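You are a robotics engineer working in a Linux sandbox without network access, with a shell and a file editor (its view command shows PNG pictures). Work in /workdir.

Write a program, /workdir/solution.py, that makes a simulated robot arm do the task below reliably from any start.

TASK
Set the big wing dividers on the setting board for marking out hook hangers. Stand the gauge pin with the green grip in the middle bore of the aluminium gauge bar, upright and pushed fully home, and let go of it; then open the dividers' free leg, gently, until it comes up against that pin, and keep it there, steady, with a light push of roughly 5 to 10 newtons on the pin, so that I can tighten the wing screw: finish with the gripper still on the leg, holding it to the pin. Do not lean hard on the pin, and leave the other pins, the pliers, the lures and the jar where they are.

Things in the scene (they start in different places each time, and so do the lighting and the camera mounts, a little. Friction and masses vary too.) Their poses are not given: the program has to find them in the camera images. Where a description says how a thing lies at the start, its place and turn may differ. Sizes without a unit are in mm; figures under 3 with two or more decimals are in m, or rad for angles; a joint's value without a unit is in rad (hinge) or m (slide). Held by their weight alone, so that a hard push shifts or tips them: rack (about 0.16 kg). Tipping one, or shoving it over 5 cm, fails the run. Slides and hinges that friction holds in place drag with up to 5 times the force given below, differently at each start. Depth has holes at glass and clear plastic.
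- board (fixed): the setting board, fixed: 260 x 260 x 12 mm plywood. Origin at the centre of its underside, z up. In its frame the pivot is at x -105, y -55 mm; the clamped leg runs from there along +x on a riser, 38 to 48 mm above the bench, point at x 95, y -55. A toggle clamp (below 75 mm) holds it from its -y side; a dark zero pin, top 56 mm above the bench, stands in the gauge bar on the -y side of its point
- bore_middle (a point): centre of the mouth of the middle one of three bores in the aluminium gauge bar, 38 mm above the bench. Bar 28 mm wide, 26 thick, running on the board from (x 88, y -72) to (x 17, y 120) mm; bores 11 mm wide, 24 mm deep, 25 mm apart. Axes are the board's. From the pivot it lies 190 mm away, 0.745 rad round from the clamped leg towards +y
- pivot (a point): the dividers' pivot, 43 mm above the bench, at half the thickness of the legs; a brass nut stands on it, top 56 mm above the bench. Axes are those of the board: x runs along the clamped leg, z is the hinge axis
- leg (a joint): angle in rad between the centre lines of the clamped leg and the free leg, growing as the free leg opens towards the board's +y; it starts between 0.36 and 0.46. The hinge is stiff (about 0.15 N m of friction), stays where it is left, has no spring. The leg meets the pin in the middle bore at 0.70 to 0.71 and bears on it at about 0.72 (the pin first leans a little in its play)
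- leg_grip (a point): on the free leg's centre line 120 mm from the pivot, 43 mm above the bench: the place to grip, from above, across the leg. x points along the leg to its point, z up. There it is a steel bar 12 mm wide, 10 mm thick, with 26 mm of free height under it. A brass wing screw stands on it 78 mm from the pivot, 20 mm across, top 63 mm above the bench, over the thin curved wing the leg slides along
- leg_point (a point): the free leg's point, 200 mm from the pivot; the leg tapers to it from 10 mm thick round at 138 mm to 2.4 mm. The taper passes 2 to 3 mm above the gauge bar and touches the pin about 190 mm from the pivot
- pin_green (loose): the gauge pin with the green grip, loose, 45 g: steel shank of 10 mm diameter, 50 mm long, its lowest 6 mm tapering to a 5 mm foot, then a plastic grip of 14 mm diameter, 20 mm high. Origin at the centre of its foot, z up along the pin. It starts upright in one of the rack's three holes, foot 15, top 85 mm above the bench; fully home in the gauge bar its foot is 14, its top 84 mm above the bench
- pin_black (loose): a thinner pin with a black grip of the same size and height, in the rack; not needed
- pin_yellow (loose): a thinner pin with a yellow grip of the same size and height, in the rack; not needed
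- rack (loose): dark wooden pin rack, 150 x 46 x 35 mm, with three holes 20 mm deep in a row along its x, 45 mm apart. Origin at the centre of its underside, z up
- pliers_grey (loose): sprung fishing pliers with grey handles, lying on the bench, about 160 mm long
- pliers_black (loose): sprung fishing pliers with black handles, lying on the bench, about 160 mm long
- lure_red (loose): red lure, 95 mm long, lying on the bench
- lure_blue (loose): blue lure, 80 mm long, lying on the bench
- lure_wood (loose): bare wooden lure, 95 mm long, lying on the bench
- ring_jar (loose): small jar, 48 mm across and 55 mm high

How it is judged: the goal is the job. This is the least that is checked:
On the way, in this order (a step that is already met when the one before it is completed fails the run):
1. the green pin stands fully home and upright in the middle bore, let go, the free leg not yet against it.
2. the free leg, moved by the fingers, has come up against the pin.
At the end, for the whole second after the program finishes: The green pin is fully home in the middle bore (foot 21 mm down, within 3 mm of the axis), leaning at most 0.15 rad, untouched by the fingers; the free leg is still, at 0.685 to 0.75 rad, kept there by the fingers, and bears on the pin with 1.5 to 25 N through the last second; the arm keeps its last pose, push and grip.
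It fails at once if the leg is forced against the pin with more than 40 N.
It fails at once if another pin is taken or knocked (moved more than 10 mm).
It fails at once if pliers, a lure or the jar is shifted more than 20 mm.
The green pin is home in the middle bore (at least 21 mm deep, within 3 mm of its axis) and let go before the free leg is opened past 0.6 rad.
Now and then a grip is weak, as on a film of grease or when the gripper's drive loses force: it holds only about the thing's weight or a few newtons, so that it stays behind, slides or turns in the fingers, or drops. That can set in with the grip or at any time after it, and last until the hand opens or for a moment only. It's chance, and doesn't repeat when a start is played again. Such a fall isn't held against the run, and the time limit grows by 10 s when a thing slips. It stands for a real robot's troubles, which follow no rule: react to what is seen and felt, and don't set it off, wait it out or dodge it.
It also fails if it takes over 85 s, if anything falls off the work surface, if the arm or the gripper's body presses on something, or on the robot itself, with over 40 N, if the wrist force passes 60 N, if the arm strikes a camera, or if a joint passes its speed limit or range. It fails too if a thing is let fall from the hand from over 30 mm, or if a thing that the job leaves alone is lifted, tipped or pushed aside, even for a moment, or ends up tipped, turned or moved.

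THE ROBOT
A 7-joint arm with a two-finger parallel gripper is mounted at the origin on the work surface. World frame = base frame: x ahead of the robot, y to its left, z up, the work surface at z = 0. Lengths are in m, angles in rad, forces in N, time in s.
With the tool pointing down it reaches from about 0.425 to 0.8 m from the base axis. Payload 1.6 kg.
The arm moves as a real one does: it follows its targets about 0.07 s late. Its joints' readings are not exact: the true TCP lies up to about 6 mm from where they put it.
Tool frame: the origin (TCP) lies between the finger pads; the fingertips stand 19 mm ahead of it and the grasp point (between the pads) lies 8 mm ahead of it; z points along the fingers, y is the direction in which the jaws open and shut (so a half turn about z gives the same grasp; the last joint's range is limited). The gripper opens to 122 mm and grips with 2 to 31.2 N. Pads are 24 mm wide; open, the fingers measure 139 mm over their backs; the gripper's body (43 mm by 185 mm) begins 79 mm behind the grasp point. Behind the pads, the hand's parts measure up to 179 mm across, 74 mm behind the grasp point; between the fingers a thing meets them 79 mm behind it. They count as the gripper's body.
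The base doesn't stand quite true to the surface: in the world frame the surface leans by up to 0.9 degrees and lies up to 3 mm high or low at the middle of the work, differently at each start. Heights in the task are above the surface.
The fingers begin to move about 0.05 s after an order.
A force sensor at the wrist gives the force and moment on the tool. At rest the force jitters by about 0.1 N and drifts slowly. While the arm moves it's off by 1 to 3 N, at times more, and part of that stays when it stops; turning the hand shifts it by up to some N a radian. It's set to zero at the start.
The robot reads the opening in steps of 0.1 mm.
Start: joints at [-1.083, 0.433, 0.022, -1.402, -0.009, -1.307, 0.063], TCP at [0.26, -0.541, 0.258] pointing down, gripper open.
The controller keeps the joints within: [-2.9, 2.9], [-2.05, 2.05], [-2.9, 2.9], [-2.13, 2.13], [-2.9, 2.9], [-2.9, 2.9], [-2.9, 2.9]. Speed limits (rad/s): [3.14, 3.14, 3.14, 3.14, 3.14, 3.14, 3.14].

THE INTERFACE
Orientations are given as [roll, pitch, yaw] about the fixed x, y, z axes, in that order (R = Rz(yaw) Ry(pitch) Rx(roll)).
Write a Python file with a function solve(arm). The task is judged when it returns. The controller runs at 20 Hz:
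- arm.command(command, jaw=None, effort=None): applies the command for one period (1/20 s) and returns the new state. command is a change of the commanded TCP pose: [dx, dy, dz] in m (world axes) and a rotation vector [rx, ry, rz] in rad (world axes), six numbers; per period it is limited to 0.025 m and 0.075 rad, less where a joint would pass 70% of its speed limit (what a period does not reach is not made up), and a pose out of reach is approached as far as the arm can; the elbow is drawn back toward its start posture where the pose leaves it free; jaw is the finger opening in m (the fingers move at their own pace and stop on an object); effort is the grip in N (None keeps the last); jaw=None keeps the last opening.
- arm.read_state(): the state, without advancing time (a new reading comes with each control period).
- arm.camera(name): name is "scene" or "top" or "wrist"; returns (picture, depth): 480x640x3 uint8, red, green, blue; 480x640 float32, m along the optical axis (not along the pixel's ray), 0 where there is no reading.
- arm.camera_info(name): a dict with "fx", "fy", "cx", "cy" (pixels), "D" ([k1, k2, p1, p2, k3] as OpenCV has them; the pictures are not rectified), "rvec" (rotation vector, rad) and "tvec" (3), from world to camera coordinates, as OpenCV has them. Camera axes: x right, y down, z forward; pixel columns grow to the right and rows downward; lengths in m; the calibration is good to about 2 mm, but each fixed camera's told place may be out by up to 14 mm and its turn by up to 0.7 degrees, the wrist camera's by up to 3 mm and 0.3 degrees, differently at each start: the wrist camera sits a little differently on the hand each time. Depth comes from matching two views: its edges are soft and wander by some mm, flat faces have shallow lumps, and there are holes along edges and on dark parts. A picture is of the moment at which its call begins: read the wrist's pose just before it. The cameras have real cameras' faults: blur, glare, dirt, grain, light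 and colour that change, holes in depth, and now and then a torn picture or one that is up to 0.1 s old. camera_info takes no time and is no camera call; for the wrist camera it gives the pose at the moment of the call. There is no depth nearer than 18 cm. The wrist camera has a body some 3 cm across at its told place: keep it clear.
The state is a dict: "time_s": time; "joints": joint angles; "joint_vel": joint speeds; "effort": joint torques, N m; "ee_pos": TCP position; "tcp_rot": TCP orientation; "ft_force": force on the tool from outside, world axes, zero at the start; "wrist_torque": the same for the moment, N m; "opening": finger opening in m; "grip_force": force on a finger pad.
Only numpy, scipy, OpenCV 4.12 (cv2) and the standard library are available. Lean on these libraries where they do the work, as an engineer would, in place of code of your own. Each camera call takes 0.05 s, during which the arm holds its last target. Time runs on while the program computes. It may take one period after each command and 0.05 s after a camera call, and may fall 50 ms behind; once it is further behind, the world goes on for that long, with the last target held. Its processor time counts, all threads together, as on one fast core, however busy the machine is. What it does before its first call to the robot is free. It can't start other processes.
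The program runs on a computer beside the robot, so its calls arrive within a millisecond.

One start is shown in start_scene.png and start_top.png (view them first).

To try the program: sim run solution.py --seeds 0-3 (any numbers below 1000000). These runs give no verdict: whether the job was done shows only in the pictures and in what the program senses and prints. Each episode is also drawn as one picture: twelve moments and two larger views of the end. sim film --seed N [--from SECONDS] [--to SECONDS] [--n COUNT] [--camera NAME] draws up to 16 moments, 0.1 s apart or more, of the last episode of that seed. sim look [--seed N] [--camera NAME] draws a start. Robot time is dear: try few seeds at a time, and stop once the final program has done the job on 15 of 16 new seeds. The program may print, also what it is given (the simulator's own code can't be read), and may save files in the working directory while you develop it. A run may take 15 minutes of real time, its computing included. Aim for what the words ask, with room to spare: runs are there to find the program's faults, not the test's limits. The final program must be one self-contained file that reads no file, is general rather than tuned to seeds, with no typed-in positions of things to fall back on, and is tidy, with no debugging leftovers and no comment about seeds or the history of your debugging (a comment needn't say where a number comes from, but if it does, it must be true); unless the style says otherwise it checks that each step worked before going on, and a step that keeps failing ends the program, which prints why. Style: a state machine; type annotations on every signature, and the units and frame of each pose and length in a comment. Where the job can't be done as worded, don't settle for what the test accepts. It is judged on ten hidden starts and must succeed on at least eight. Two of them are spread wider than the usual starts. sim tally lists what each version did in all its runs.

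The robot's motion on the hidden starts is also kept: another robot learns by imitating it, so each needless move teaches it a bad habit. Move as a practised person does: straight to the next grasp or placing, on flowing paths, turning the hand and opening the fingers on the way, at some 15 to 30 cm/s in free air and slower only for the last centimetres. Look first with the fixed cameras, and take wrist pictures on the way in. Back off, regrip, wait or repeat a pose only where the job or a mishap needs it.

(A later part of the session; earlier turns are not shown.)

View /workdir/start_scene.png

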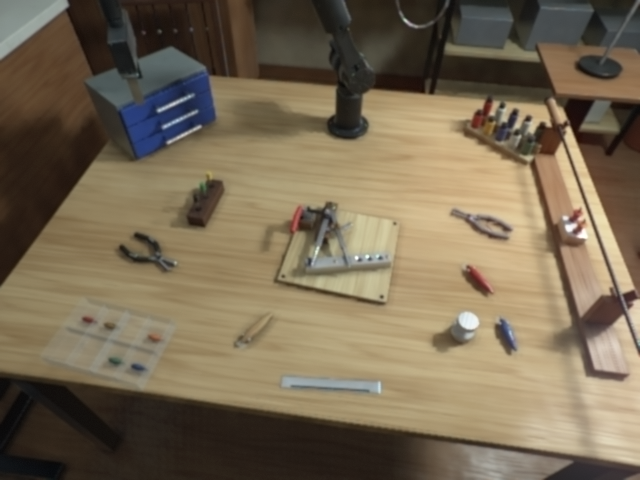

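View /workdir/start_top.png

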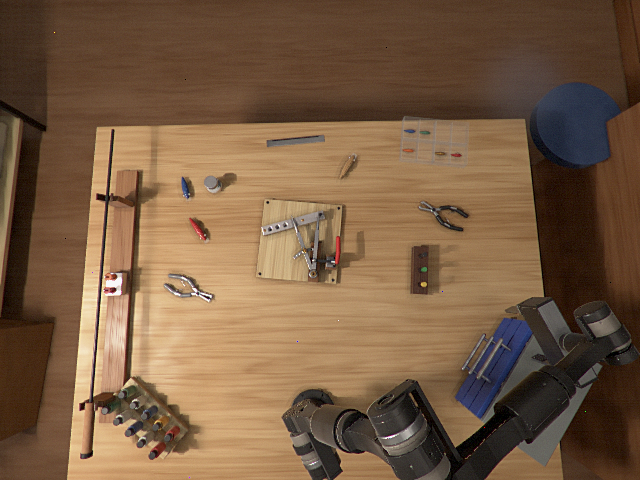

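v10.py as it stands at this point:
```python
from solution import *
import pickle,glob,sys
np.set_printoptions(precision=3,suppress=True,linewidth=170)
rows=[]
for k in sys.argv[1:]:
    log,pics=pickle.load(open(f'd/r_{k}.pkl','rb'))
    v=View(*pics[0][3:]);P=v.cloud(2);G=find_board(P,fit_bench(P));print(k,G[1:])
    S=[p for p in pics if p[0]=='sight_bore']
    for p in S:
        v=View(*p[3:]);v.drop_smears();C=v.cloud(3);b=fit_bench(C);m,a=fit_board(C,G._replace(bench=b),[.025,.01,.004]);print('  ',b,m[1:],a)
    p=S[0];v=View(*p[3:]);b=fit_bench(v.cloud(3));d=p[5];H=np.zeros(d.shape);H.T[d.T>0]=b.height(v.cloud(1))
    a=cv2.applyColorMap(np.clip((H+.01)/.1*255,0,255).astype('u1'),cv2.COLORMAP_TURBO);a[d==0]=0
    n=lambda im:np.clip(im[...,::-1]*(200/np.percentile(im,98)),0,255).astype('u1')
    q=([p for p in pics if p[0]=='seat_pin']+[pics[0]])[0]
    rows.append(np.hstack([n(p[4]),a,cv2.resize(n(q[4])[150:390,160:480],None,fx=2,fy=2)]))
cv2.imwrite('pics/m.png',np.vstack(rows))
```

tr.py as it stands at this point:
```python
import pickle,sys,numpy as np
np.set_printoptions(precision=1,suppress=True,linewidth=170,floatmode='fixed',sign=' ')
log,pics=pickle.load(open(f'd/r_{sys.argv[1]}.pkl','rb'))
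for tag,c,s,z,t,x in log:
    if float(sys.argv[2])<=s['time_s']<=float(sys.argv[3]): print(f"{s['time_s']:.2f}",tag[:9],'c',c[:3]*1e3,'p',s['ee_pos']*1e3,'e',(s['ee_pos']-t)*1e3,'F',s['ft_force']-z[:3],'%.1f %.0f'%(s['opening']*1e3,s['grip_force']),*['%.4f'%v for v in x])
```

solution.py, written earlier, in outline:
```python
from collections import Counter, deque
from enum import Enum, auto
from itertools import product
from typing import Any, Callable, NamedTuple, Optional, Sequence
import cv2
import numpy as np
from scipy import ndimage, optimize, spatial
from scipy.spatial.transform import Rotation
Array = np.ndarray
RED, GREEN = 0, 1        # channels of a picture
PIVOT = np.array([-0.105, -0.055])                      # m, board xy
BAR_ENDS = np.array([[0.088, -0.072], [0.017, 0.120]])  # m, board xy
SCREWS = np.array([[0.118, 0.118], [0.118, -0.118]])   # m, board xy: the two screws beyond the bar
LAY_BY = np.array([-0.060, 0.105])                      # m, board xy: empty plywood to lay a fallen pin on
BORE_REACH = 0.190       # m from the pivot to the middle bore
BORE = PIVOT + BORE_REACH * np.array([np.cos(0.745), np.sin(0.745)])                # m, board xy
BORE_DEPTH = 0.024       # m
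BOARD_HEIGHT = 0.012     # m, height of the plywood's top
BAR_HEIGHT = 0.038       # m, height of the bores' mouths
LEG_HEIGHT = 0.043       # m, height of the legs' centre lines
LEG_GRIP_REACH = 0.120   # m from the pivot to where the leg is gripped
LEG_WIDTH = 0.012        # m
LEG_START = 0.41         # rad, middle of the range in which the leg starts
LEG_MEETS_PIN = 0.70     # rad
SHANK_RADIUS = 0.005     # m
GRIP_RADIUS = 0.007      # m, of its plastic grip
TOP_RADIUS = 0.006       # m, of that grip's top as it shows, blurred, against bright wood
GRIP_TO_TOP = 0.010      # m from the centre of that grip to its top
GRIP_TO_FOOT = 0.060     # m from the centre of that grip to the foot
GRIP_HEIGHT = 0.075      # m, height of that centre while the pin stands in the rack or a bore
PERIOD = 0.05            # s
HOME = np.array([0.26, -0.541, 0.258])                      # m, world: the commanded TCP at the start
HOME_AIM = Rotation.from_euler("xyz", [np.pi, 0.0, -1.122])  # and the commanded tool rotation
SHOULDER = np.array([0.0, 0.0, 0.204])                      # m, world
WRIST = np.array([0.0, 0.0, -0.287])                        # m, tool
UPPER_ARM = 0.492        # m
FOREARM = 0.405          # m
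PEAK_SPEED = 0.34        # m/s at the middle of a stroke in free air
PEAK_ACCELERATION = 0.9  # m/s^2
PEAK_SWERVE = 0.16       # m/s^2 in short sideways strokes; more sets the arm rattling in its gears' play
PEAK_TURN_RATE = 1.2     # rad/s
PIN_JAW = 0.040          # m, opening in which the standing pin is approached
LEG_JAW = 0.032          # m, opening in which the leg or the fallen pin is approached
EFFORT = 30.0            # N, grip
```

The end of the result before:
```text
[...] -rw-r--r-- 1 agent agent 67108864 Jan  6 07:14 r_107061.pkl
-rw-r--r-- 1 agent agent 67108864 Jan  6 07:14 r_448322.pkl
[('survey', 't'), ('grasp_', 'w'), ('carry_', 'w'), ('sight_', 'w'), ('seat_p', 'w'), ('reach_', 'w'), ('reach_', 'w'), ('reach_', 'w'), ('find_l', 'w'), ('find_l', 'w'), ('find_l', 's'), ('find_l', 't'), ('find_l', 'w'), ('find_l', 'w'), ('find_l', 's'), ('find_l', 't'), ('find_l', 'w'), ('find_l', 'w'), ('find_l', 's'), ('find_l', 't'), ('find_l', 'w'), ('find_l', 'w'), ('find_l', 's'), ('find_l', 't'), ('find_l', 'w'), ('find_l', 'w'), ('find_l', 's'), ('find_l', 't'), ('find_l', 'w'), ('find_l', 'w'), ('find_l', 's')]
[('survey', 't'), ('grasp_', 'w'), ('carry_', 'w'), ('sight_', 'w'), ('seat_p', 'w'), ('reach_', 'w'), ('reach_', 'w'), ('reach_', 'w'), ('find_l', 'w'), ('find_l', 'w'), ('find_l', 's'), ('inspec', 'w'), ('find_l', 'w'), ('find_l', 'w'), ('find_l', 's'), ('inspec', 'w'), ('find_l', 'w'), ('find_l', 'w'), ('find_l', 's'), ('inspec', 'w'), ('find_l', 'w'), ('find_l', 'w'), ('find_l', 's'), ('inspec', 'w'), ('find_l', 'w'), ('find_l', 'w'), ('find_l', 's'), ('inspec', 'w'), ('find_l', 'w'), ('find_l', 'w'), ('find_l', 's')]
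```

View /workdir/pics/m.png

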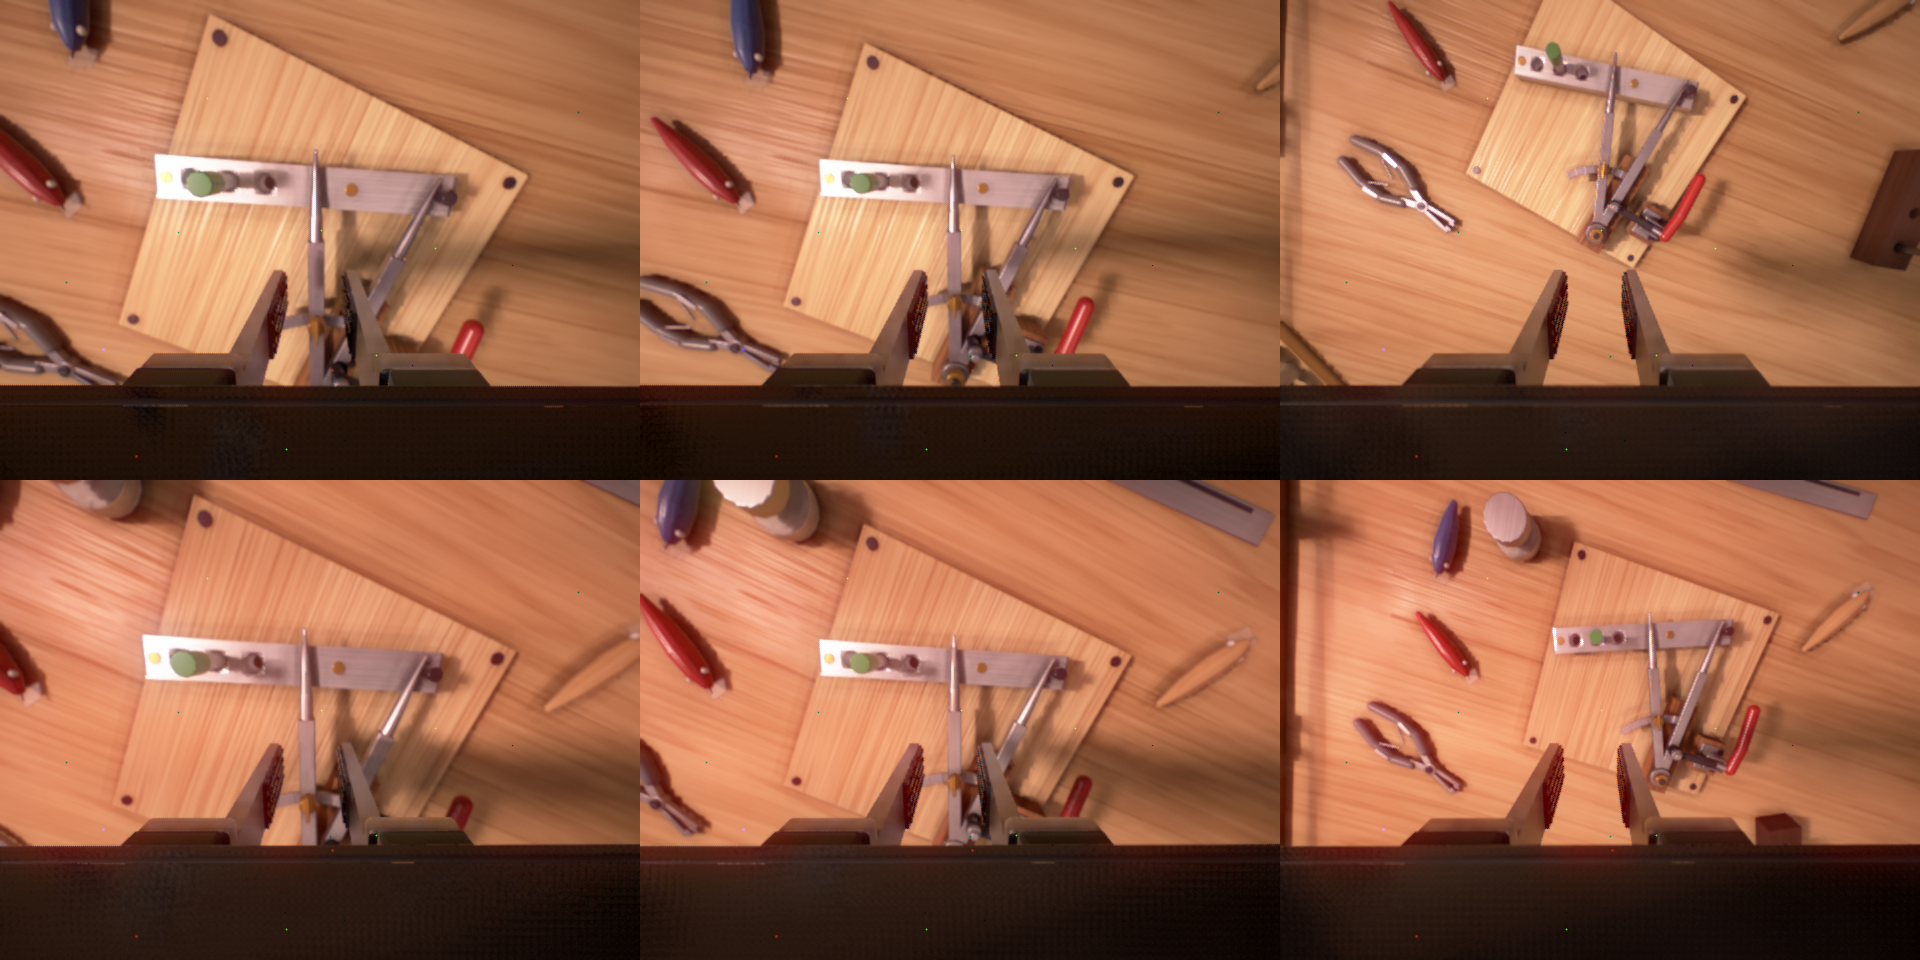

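```bash
cd /workdir; cat > v13.py <<'E'
from solution import *
import pickle,glob
np.set_printoptions(precision=2,suppress=True,linewidth=200,floatmode='fixed',sign=' ')
T=[]
for f in sorted(glob.glob('d/r_*')):
    pics=pickle.load(open(f,'rb'))[1];print(f[4:-4].rjust(6),end=' ')
    for tag,sl in (('grasp_pin',np.s_[180:330,240:390]),('reach_leg',np.s_[110:260,120:270])):
        p=[p for p in pics if p[0]==tag]
        if not p: T.append(np.zeros((150,300,3),'u1'));continue
        im=p[0][4];R,G,B=cv2.split(np.log(cv2.GaussianBlur(im,(3,3),0).astype('f4')+6));med=np.median((G-R)[:340:4,::4])
        g=np.minimum(G-R-np.clip(med+.22,-.3,0),G-B+.05)[sl];pk=cv2.blur(g,(7,7));_,mx,_,(x,y)=cv2.minMaxLoc(pk)
        far=np.hypot(*(np.mgrid[:150,:150]-np.array([y,x])[:,None,None]))>32
        print('| med %.2f GR %.2f GB %.2f pin %.2f bg %.2f'%(med,(G-R)[sl][y,x],(G-B)[sl][y,x],mx,pk[far].max()),end=' ')
        T.append(np.hstack([im[sl][...,::-1],cv2.applyColorMap(np.clip((g+.3)/.7*255,0,255).astype('u1'),cv2.COLORMAP_TURBO)]))
    R,G,B=cv2.split(np.log(pics[0][4].astype('f4')+6));print('top %.2f'%np.median((G-R)[:340:4,::4]))
T+=[T[0]*0]*(-len(T)%6)
cv2.imwrite('pics/m.png',np.vstack([np.hstack(T[i:i+6]) for i in range(0,len(T),6)]))
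E
python3 v13.py; cp pics/m.png pics/m2.png; python3 v10.py 252967 237508; python3 tr.py 448322 3.6 5.5 | cut -c1-100 | awk 'NR%2';  python3 tr.py 568327 2.3 5.9 | cut -c1-100 | awk 'NR%2'
```

View /workdir/pics/m2.png

View /workdir/pics/m.png

```text
107061 | med -0.45 GR 0.26 GB 0.48 pin 0.49 bg -0.05 | med -0.45 GR 0.02 GB 0.27 pin 0.26 bg 0.19 top -0.25
110600 | med -0.41 GR 0.39 GB 0.47 pin 0.48 bg -0.00 | med -0.41 GR 0.33 GB 0.25 pin 0.30 bg 0.04 top -0.20
114779 | med -0.45 GR 0.44 GB 1.02 pin 0.66 bg -0.04 | med -0.42 GR 0.24 GB 0.73 pin 0.44 bg 0.03 top -0.24
126860 | med -0.37 GR 0.51 GB 0.73 pin 0.63 bg -0.01 | med -0.37 GR 0.37 GB 0.57 pin 0.52 bg 0.06 top -0.17
136053 | med -0.41 GR 0.59 GB 0.63 pin 0.70 bg 0.02 | med -0.39 GR 0.45 GB 0.52 pin 0.58 bg 0.04 top -0.21
137976 | med -0.34 GR 0.43 GB 0.47 pin 0.52 bg -0.00 | med -0.35 GR 0.40 GB 0.47 pin 0.52 bg -0.01 top -0.26
139292 | med -0.34 GR 0.49 GB 0.61 pin 0.63 bg -0.00 | med -0.32 GR 0.50 GB 0.61 pin 0.60 bg 0.01 top -0.13
194871 | med -0.39 GR 0.35 GB 0.45 pin 0.50 bg 0.01 | med -0.45 GR 0.17 GB 0.43 pin 0.40 bg 0.01 top -0.20
205729 | med -0.34 GR 0.38 GB 0.57 pin 0.52 bg -0.02 | med -0.34 GR 0.27 GB 0.60 pin 0.39 bg 0.09 top -0.28
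235563 | med -0.49 GR 0.30 GB 0.63 pin 0.56 bg -0.07 | med -0.49 GR 0.34 GB 0.74 pin 0.63 bg 0.06 top -0.27
237508 | med -0.32 GR 0.55 GB 0.67 pin 0.62 bg 0.02 | med -0.34 GR 0.40 GB 0.42 pin 0.49 bg 0.09 top -0.20
247388 | med -0.45 GR 0.50 GB 0.71 pin 0.72 bg 0.07 | med -0.46 GR 0.58 GB 0.78 pin 0.79 bg 0.11 top -0.14
252967 | med -0.51 GR 0.30 GB 0.77 pin 0.58 bg -0.04 top -0.24
307040 | med -0.39 GR 0.66 GB 0.76 pin 0.78 bg 0.10 | med -0.39 GR 0.74 GB 0.79 pin 0.83 bg 0.05 top -0.27
310281 | med -0.41 GR 0.48 GB 0.82 pin 0.63 bg -0.04 | med -0.39 GR 0.43 GB 0.55 pin 0.60 bg 0.01 top -0.27
320143 | med -0.42 GR 0.34 GB 0.51 pin 0.53 bg -0.02 | med -0.39 GR 0.32 GB 0.37 pin 0.43 bg 0.11 top -0.25
326925 | med -0.36 GR 0.51 GB 0.59 pin 0.63 bg -0.04 | med -0.35 GR 0.29 GB 0.42 pin 0.43 bg 0.05 top -0.27
332704 | med -0.30 GR 0.55 GB 0.53 pin 0.58 bg 0.04 | med -0.31 GR 0.22 GB 0.40 pin 0.31 bg 0.08 top -0.25
 35848 | med -0.50 GR 0.58 GB 0.77 pin 0.84 bg 0.06 | med -0.51 GR 0.54 GB 0.77 pin 0.78 bg 0.17 top -0.18
421176 | med -0.41 GR 0.42 GB 0.67 pin 0.61 bg -0.05 | med -0.41 GR 0.39 GB 0.54 pin 0.59 bg -0.00 top -0.18
444500 | med -0.37 GR 0.42 GB 0.50 pin 0.55 bg 0.04 | med -0.36 GR 0.26 GB 0.29 pin 0.34 bg 0.05 top -0.25
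448322 | med -0.39 GR 0.35 GB 0.49 pin 0.51 bg -0.07 | med -0.39 GR 0.07 GB 0.32 pin 0.25 bg 0.17 top -0.24
518380 | med -0.34 GR 0.41 GB 0.45 pin 0.51 bg 0.05 | med -0.33 GR 0.23 GB 0.30 pin 0.33 bg 0.04 top -0.23
526624 | med -0.37 GR 0.39 GB 0.59 pin 0.52 bg -0.05 | med -0.37 GR 0.36 GB 0.55 pin 0.51 bg 0.05 top -0.31
568327 | med -0.35 GR 0.58 GB 0.61 pin 0.67 bg 0.03 | med -0.33 GR 0.61 GB 0.65 pin 0.69 bg 0.01 top -0.19
633540 | med -0.41 GR 0.46 GB 0.57 pin 0.62 bg -0.03 | med -0.37 GR 0.39 GB 0.54 pin 0.54 bg 0.03 top -0.34
252967 (array([0.593, 0.029]), -0.21468298484708326, 0.40695184777170773)
   Bench(slope=array([-0.01 , -0.007]), level=0.007713734833141761) (array([0.583, 0.024]), -0.19925315327492993, 0.40695184777170773) 0.0
   Bench(slope=array([-0.01 , -0.008]), level=0.00800575136860924) (array([0.584, 0.024]), -0.1945132555225533, 0.40695184777170773) 0.0
   Bench(slope=array([-0.01 , -0.007]), level=0.007324996121785901) (array([0.584, 0.025]), -0.19240119660634852, 0.40695184777170773) 0.0
   Bench(slope=array([-0.01 , -0.007]), level=0.007603366660554725) (array([0.583, 0.023]), -0.19075952848291014, 0.40695184777170773) 0.0
   Bench(slope=array([-0.01 , -0.007]), level=0.007549100709866031) (array([0.584, 0.022]), -0.18370866954768383, 0.40695184777170773) 0.0
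   Bench(slope=array([-0.01 , -0.007]), level=0.007548698000727617) (array([0.583, 0.021]), -0.1844626246374734, 0.40695184777170773) 0.0
   Bench(slope=array([-0.008, -0.007]), level=0.009612288513474931) (array([0.584, 0.022]), -0.19055376658083514, 0.40695184777170773) 0.0
237508 (array([0.607, 0.039]), -0.2185733172539517, 0.46287935192619806)
   Bench(slope=array([0.008, 0.003]), level=-0.0021247159112151325) (array([0.597, 0.036]), -0.19912590896132917, 0.45417381400438883) 0.9028697571743929
   Bench(slope=array([0.007, 0.003]), level=-0.0016814953306406267) (array([0.597, 0.036]), -0.20154104379087312, 0.456585350836675) 0.9075268817204301
3.60 grasp_pin c [ 0.0  0.3 -0.3] p [ 571.1 -228.2  134.0] e [ 1.3  3.6 -0.6] F [-0.0 -0.6  0.2] 40.
3.70 grasp_pin c [ 0.1  1.0 -1.3] p [ 570.1 -229.9  133.3] e [ 0.2  1.0 -0.2] F [-0.3 -0.3  0.1] 40.
3.80 grasp_pin c [ 0.2  1.6 -2.2] p [ 569.8 -232.0  131.5] e [-0.5 -3.3  1.2] F [ 0.0  0.1  0.4] 40.
3.90 grasp_pin c [ 0.3  1.9 -2.6] p [ 570.4 -233.6  128.2] e [-0.4 -8.4  2.5] F [-0.6 -1.4  0.2] 40.
4.00 grasp_pin c [ 0.2  1.6 -5.6] p [ 571.1 -227.0  121.4] e [-0.2 -5.5  2.0] F [-0.9 -1.9  0.6] 40.
4.10 grasp_pin c [ 0.1  0.9 -7.5] p [ 573.0 -217.0  109.0] e [ 1.4  1.6  2.3] F [-0.7 -0.3  1.1] 40.
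4.20 grasp_pin c [ 0.0  0.2 -4.9] p [ 574.6 -209.2   93.7] e [ 2.7  8.0  1.3] F [ 1.3  2.4 -0.3] 40.
4.30 grasp_pin c [-0.0 -0.0 -0.6] p [ 573.5 -212.2   84.5] e [ 1.6  4.8 -0.6] F [ 0.2 -1.2 -1.3] 40.
4.40 grasp_pin c [ 0.0  0.0  0.0] p [ 571.9 -217.2   83.6] e [-0.0 -0.2 -0.9] F [ 0.1 -0.7 -0.1] 40.
4.50 grasp_pin c [ 0.0  0.0  0.0] p [ 569.8 -221.8   83.5] e [-2.1 -4.8 -0.9] F [-0.1 -0.8  0.2] 40.
4.60 grasp_pin c [ 0.0  0.0  0.0] p [ 568.8 -220.8   83.7] e [-3.1 -3.8 -0.8] F [ 0.1 -0.4 -0.6] 40.
4.70 grasp_pin c [ 0.0  0.0  0.0] p [ 570.0 -216.5   83.3] e [-1.9  0.6 -1.2] F [ 0.4 -0.0 -0.2] 40.
4.80 grasp_pin c [ 0.0  0.0  0.0] p [ 570.8 -213.9   83.0] e [-1.1  3.1 -1.4] F [ 0.1 -0.1 -0.1] 40.
4.90 grasp_pin c [ 0.0  0.0  0.0] p [ 571.0 -212.9   82.9] e [-0.9  4.1 -1.6] F [-0.2 -0.4  0.1] 40.
5.00 grasp_pin c [ 0.0  0.0  0.0] p [ 571.7 -213.5   83.3] e [-0.2  3.5 -1.2] F [ 0.4  0.1  0.3] 40.
5.10 grasp_pin c [ 0.0  0.0  0.0] p [ 571.6 -215.0   83.6] e [-0.3  2.0 -0.9] F [-0.1  0.3  0.2] 35.
5.20 grasp_pin c [ 0.0  0.0  0.0] p [ 571.4 -216.7   83.8] e [-0.6  0.4 -0.7] F [ 0.3  0.4 -0.8] 18.
5.30 grasp_pin c [ 0.0  0.0  0.0] p [ 570.9 -218.3   83.8] e [-1.0 -1.2 -0.7] F [-0.0  0.0  0.0] 13.
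5.40 carry_pin c [ 0.0  0.0  1.5] p [ 570.9 -218.4   83.9] e [-1.0 -1.4 -0.9] F [ 0.1  0.1 -0.9] 13.
5.50 carry_pin c [ 0.0  0.0  5.6] p [ 570.6 -218.2   85.3] e [-1.3 -1.2 -4.2] F [ 0.1  0.1 -1.0] 13.
2.30 reach_pin c [ 0.0 -0.1 -3.1] p [ 616.5 -346.1  155.0] e [ 2.5  1.9  3.7] F [-0.2 -1.2 -0.3] 40.
2.40 reach_pin c [ 0.0 -0.0 -0.1] p [ 615.1 -347.5  148.4] e [ 1.0  0.6  1.4] F [-1.0  0.2 -0.2] 40.
2.50 grasp_pin c [ 0.0  0.0  0.0] p [ 613.6 -349.7  147.9] e [-0.5 -1.6  0.9] F [-0.5 -0.6  0.3] 40.
2.60 grasp_pin c [ 0.0  0.0  0.0] p [ 611.9 -350.9  147.1] e [-2.1 -2.8  0.2] F [-0.7 -0.6  0.1] 40.
2.70 grasp_pin c [ 0.0  0.0  0.0] p [ 610.6 -352.1  146.4] e [-3.4 -4.0 -0.5] F [-0.3 -0.2  0.2] 40.
2.80 grasp_pin c [ 0.0  0.0  0.0] p [ 609.4 -352.8  145.7] e [-4.6 -4.8 -1.3] F [-0.6 -0.4  0.3] 40.
2.90 grasp_pin c [ 0.0  0.0  0.0] p [ 610.7 -349.4  145.0] e [-3.3 -1.3 -1.9] F [-0.0 -0.1  0.5] 40.
3.00 grasp_pin c [ 0.0  0.0  0.0] p [ 613.5 -345.7  145.2] e [-0.5  2.4 -1.8] F [-0.2 -0.2  0.4] 40.
3.10 grasp_pin c [ 0.0  0.0  0.0] p [ 615.5 -344.0  145.8] e [ 1.5  4.1 -1.2] F [-0.2 -0.5  0.3] 40.
3.20 grasp_pin c [ 0.0  0.0  0.0] p [ 616.3 -343.0  146.1] e [ 2.2  5.1 -0.9] F [-0.6 -0.5 -0.1] 40.
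3.35 grasp_pin c [ 0.0  0.0 -0.1] p [ 616.3 -343.4  146.3] e [ 2.3  4.7 -0.7] F [ 0.2  0.4  0.1] 40.
3.45 grasp_pin c [ 0.1  0.6 -1.6] p [ 614.9 -346.1  145.9] e [ 0.8  1.7 -0.3] F [ 0.1 -0.2  0.0] 40.
3.55 grasp_pin c [ 0.3  1.3 -3.5] p [ 614.1 -348.8  143.8] e [-0.4 -2.6  1.7] F [-0.2 -0.1  0.1] 40.
3.65 grasp_pin c [ 0.4  1.8 -4.6] p [ 613.7 -351.5  137.8] e [-1.4 -8.3  3.4] F [ 0.2 -0.6  0.3] 40.
3.75 grasp_pin c [ 0.3  1.6 -6.9] p [ 612.6 -347.6  127.1] e [-3.2 -7.9  2.6] F [ 0.4 -0.9  1.2] 40.
3.85 grasp_pin c [ 0.2  1.0 -8.8] p [ 616.2 -338.1  112.0] e [-0.2 -1.5  2.8] F [-1.1 -0.6  1.9] 40.
3.95 grasp_pin c [ 0.1  0.3 -6.0] p [ 620.7 -330.7   94.1] e [ 3.9  4.3  1.7] F [ 2.0 -0.9 -0.4] 40.
4.05 grasp_pin c [ 0.0 -0.0 -1.1] p [ 621.5 -325.9   82.4] e [ 4.6  8.7 -0.7] F [ 1.2  1.7 -1.0] 40.
4.15 grasp_pin c [ 0.0  0.0  0.0] p [ 619.0 -331.0   80.9] e [ 2.1  3.6 -1.0] F [ 0.3 -0.9 -0.6] 40.
4.25 grasp_pin c [ 0.0  0.0  0.0] p [ 615.9 -335.7   80.7] e [-1.0 -1.0 -1.1] F [ 0.4 -0.2 -0.2] 40.
4.35 grasp_pin c [ 0.0  0.0  0.0] p [ 613.2 -340.3   81.2] e [-3.8 -5.7 -0.7] F [ 0.4  0.2 -0.6] 40.
4.45 grasp_pin c [ 0.0  0.0  0.0] p [ 612.4 -339.1   80.8] e [-4.5 -4.5 -1.0] F [ 0.2 -0.5 -0.4] 40.
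4.55 grasp_pin c [ 0.0  0.0  0.0] p [ 615.2 -334.1   80.8] e [-1.7  0.6 -1.0] F [ 0.4  1.4  0.6] 40.
4.65 grasp_pin c [ 0.0  0.0  0.0] p [ 617.3 -330.4   80.4] e [ 0.4  4.3 -1.5] F [ 0.0  0.5 -0.2] 40.
4.75 grasp_pin c [ 0.0  0.0  0.0] p [ 618.9 -328.0   80.4] e [ 2.0  6.7 -1.5] F [ 0.3  0.7  0.0] 40.
4.85 grasp_pin c [ 0.0  0.0  0.0] p [ 618.5 -330.6   80.9] e [ 1.6  4.0 -1.0] F [-0.0 -0.2  0.0] 40.
4.95 grasp_pin c [ 0.0  0.0  0.0] p [ 617.0 -333.9   81.1] e [ 0.1  0.7 -0.8] F [-0.1  0.3 -0.0] 40.
5.05 grasp_pin c [ 0.0  0.0  0.0] p [ 615.4 -337.1   81.2] e [-1.5 -2.5 -0.7] F [ 0.2 -0.2  0.3] 40.
5.15 grasp_pin c [ 0.0  0.0  0.0] p [ 613.8 -339.8   81.3] e [-3.1 -5.2 -0.5] F [ 0.1 -0.4 -0.1] 40.
5.25 grasp_pin c [ 0.0  0.0  0.0] p [ 615.2 -337.4   81.3] e [-1.7 -2.7 -0.6] F [ 0.1  0.3  0.3] 40.
5.35 grasp_pin c [ 0.0  0.0  0.0] p [ 616.5 -335.1   81.3] e [-0.4 -0.4 -0.6] F [-0.1 -0.6  0.1] 40.
5.45 grasp_pin c [ 0.0  0.0  0.0] p [ 617.0 -334.0   81.3] e [ 0.1  0.6 -0.5] F [-0.1 -0.1 -0.0] 40.
5.55 grasp_pin c [ 0.0  0.0  0.0] p [ 617.0 -333.9   81.4] e [ 0.1  0.7 -0.5] F [-0.1 -0.1  0.1] 40.
5.65 grasp_pin c [ 0.0  0.0  0.0] p [ 617.0 -334.1   81.4] e [ 0.0  0.5 -0.5] F [-0.1  0.0  0.1] 27.
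5.75 grasp_pin c [ 0.0  0.0  0.0] p [ 616.8 -334.4   81.4] e [-0.1  0.2 -0.5] F [-0.2  0.2  0.0] 13.
5.85 carry_pin c [-0.0  0.0  0.2] p [ 616.7 -334.6   81.4] e [-0.2 -0.0 -0.5] F [-0.1  0.2 -0.2] 13.
```

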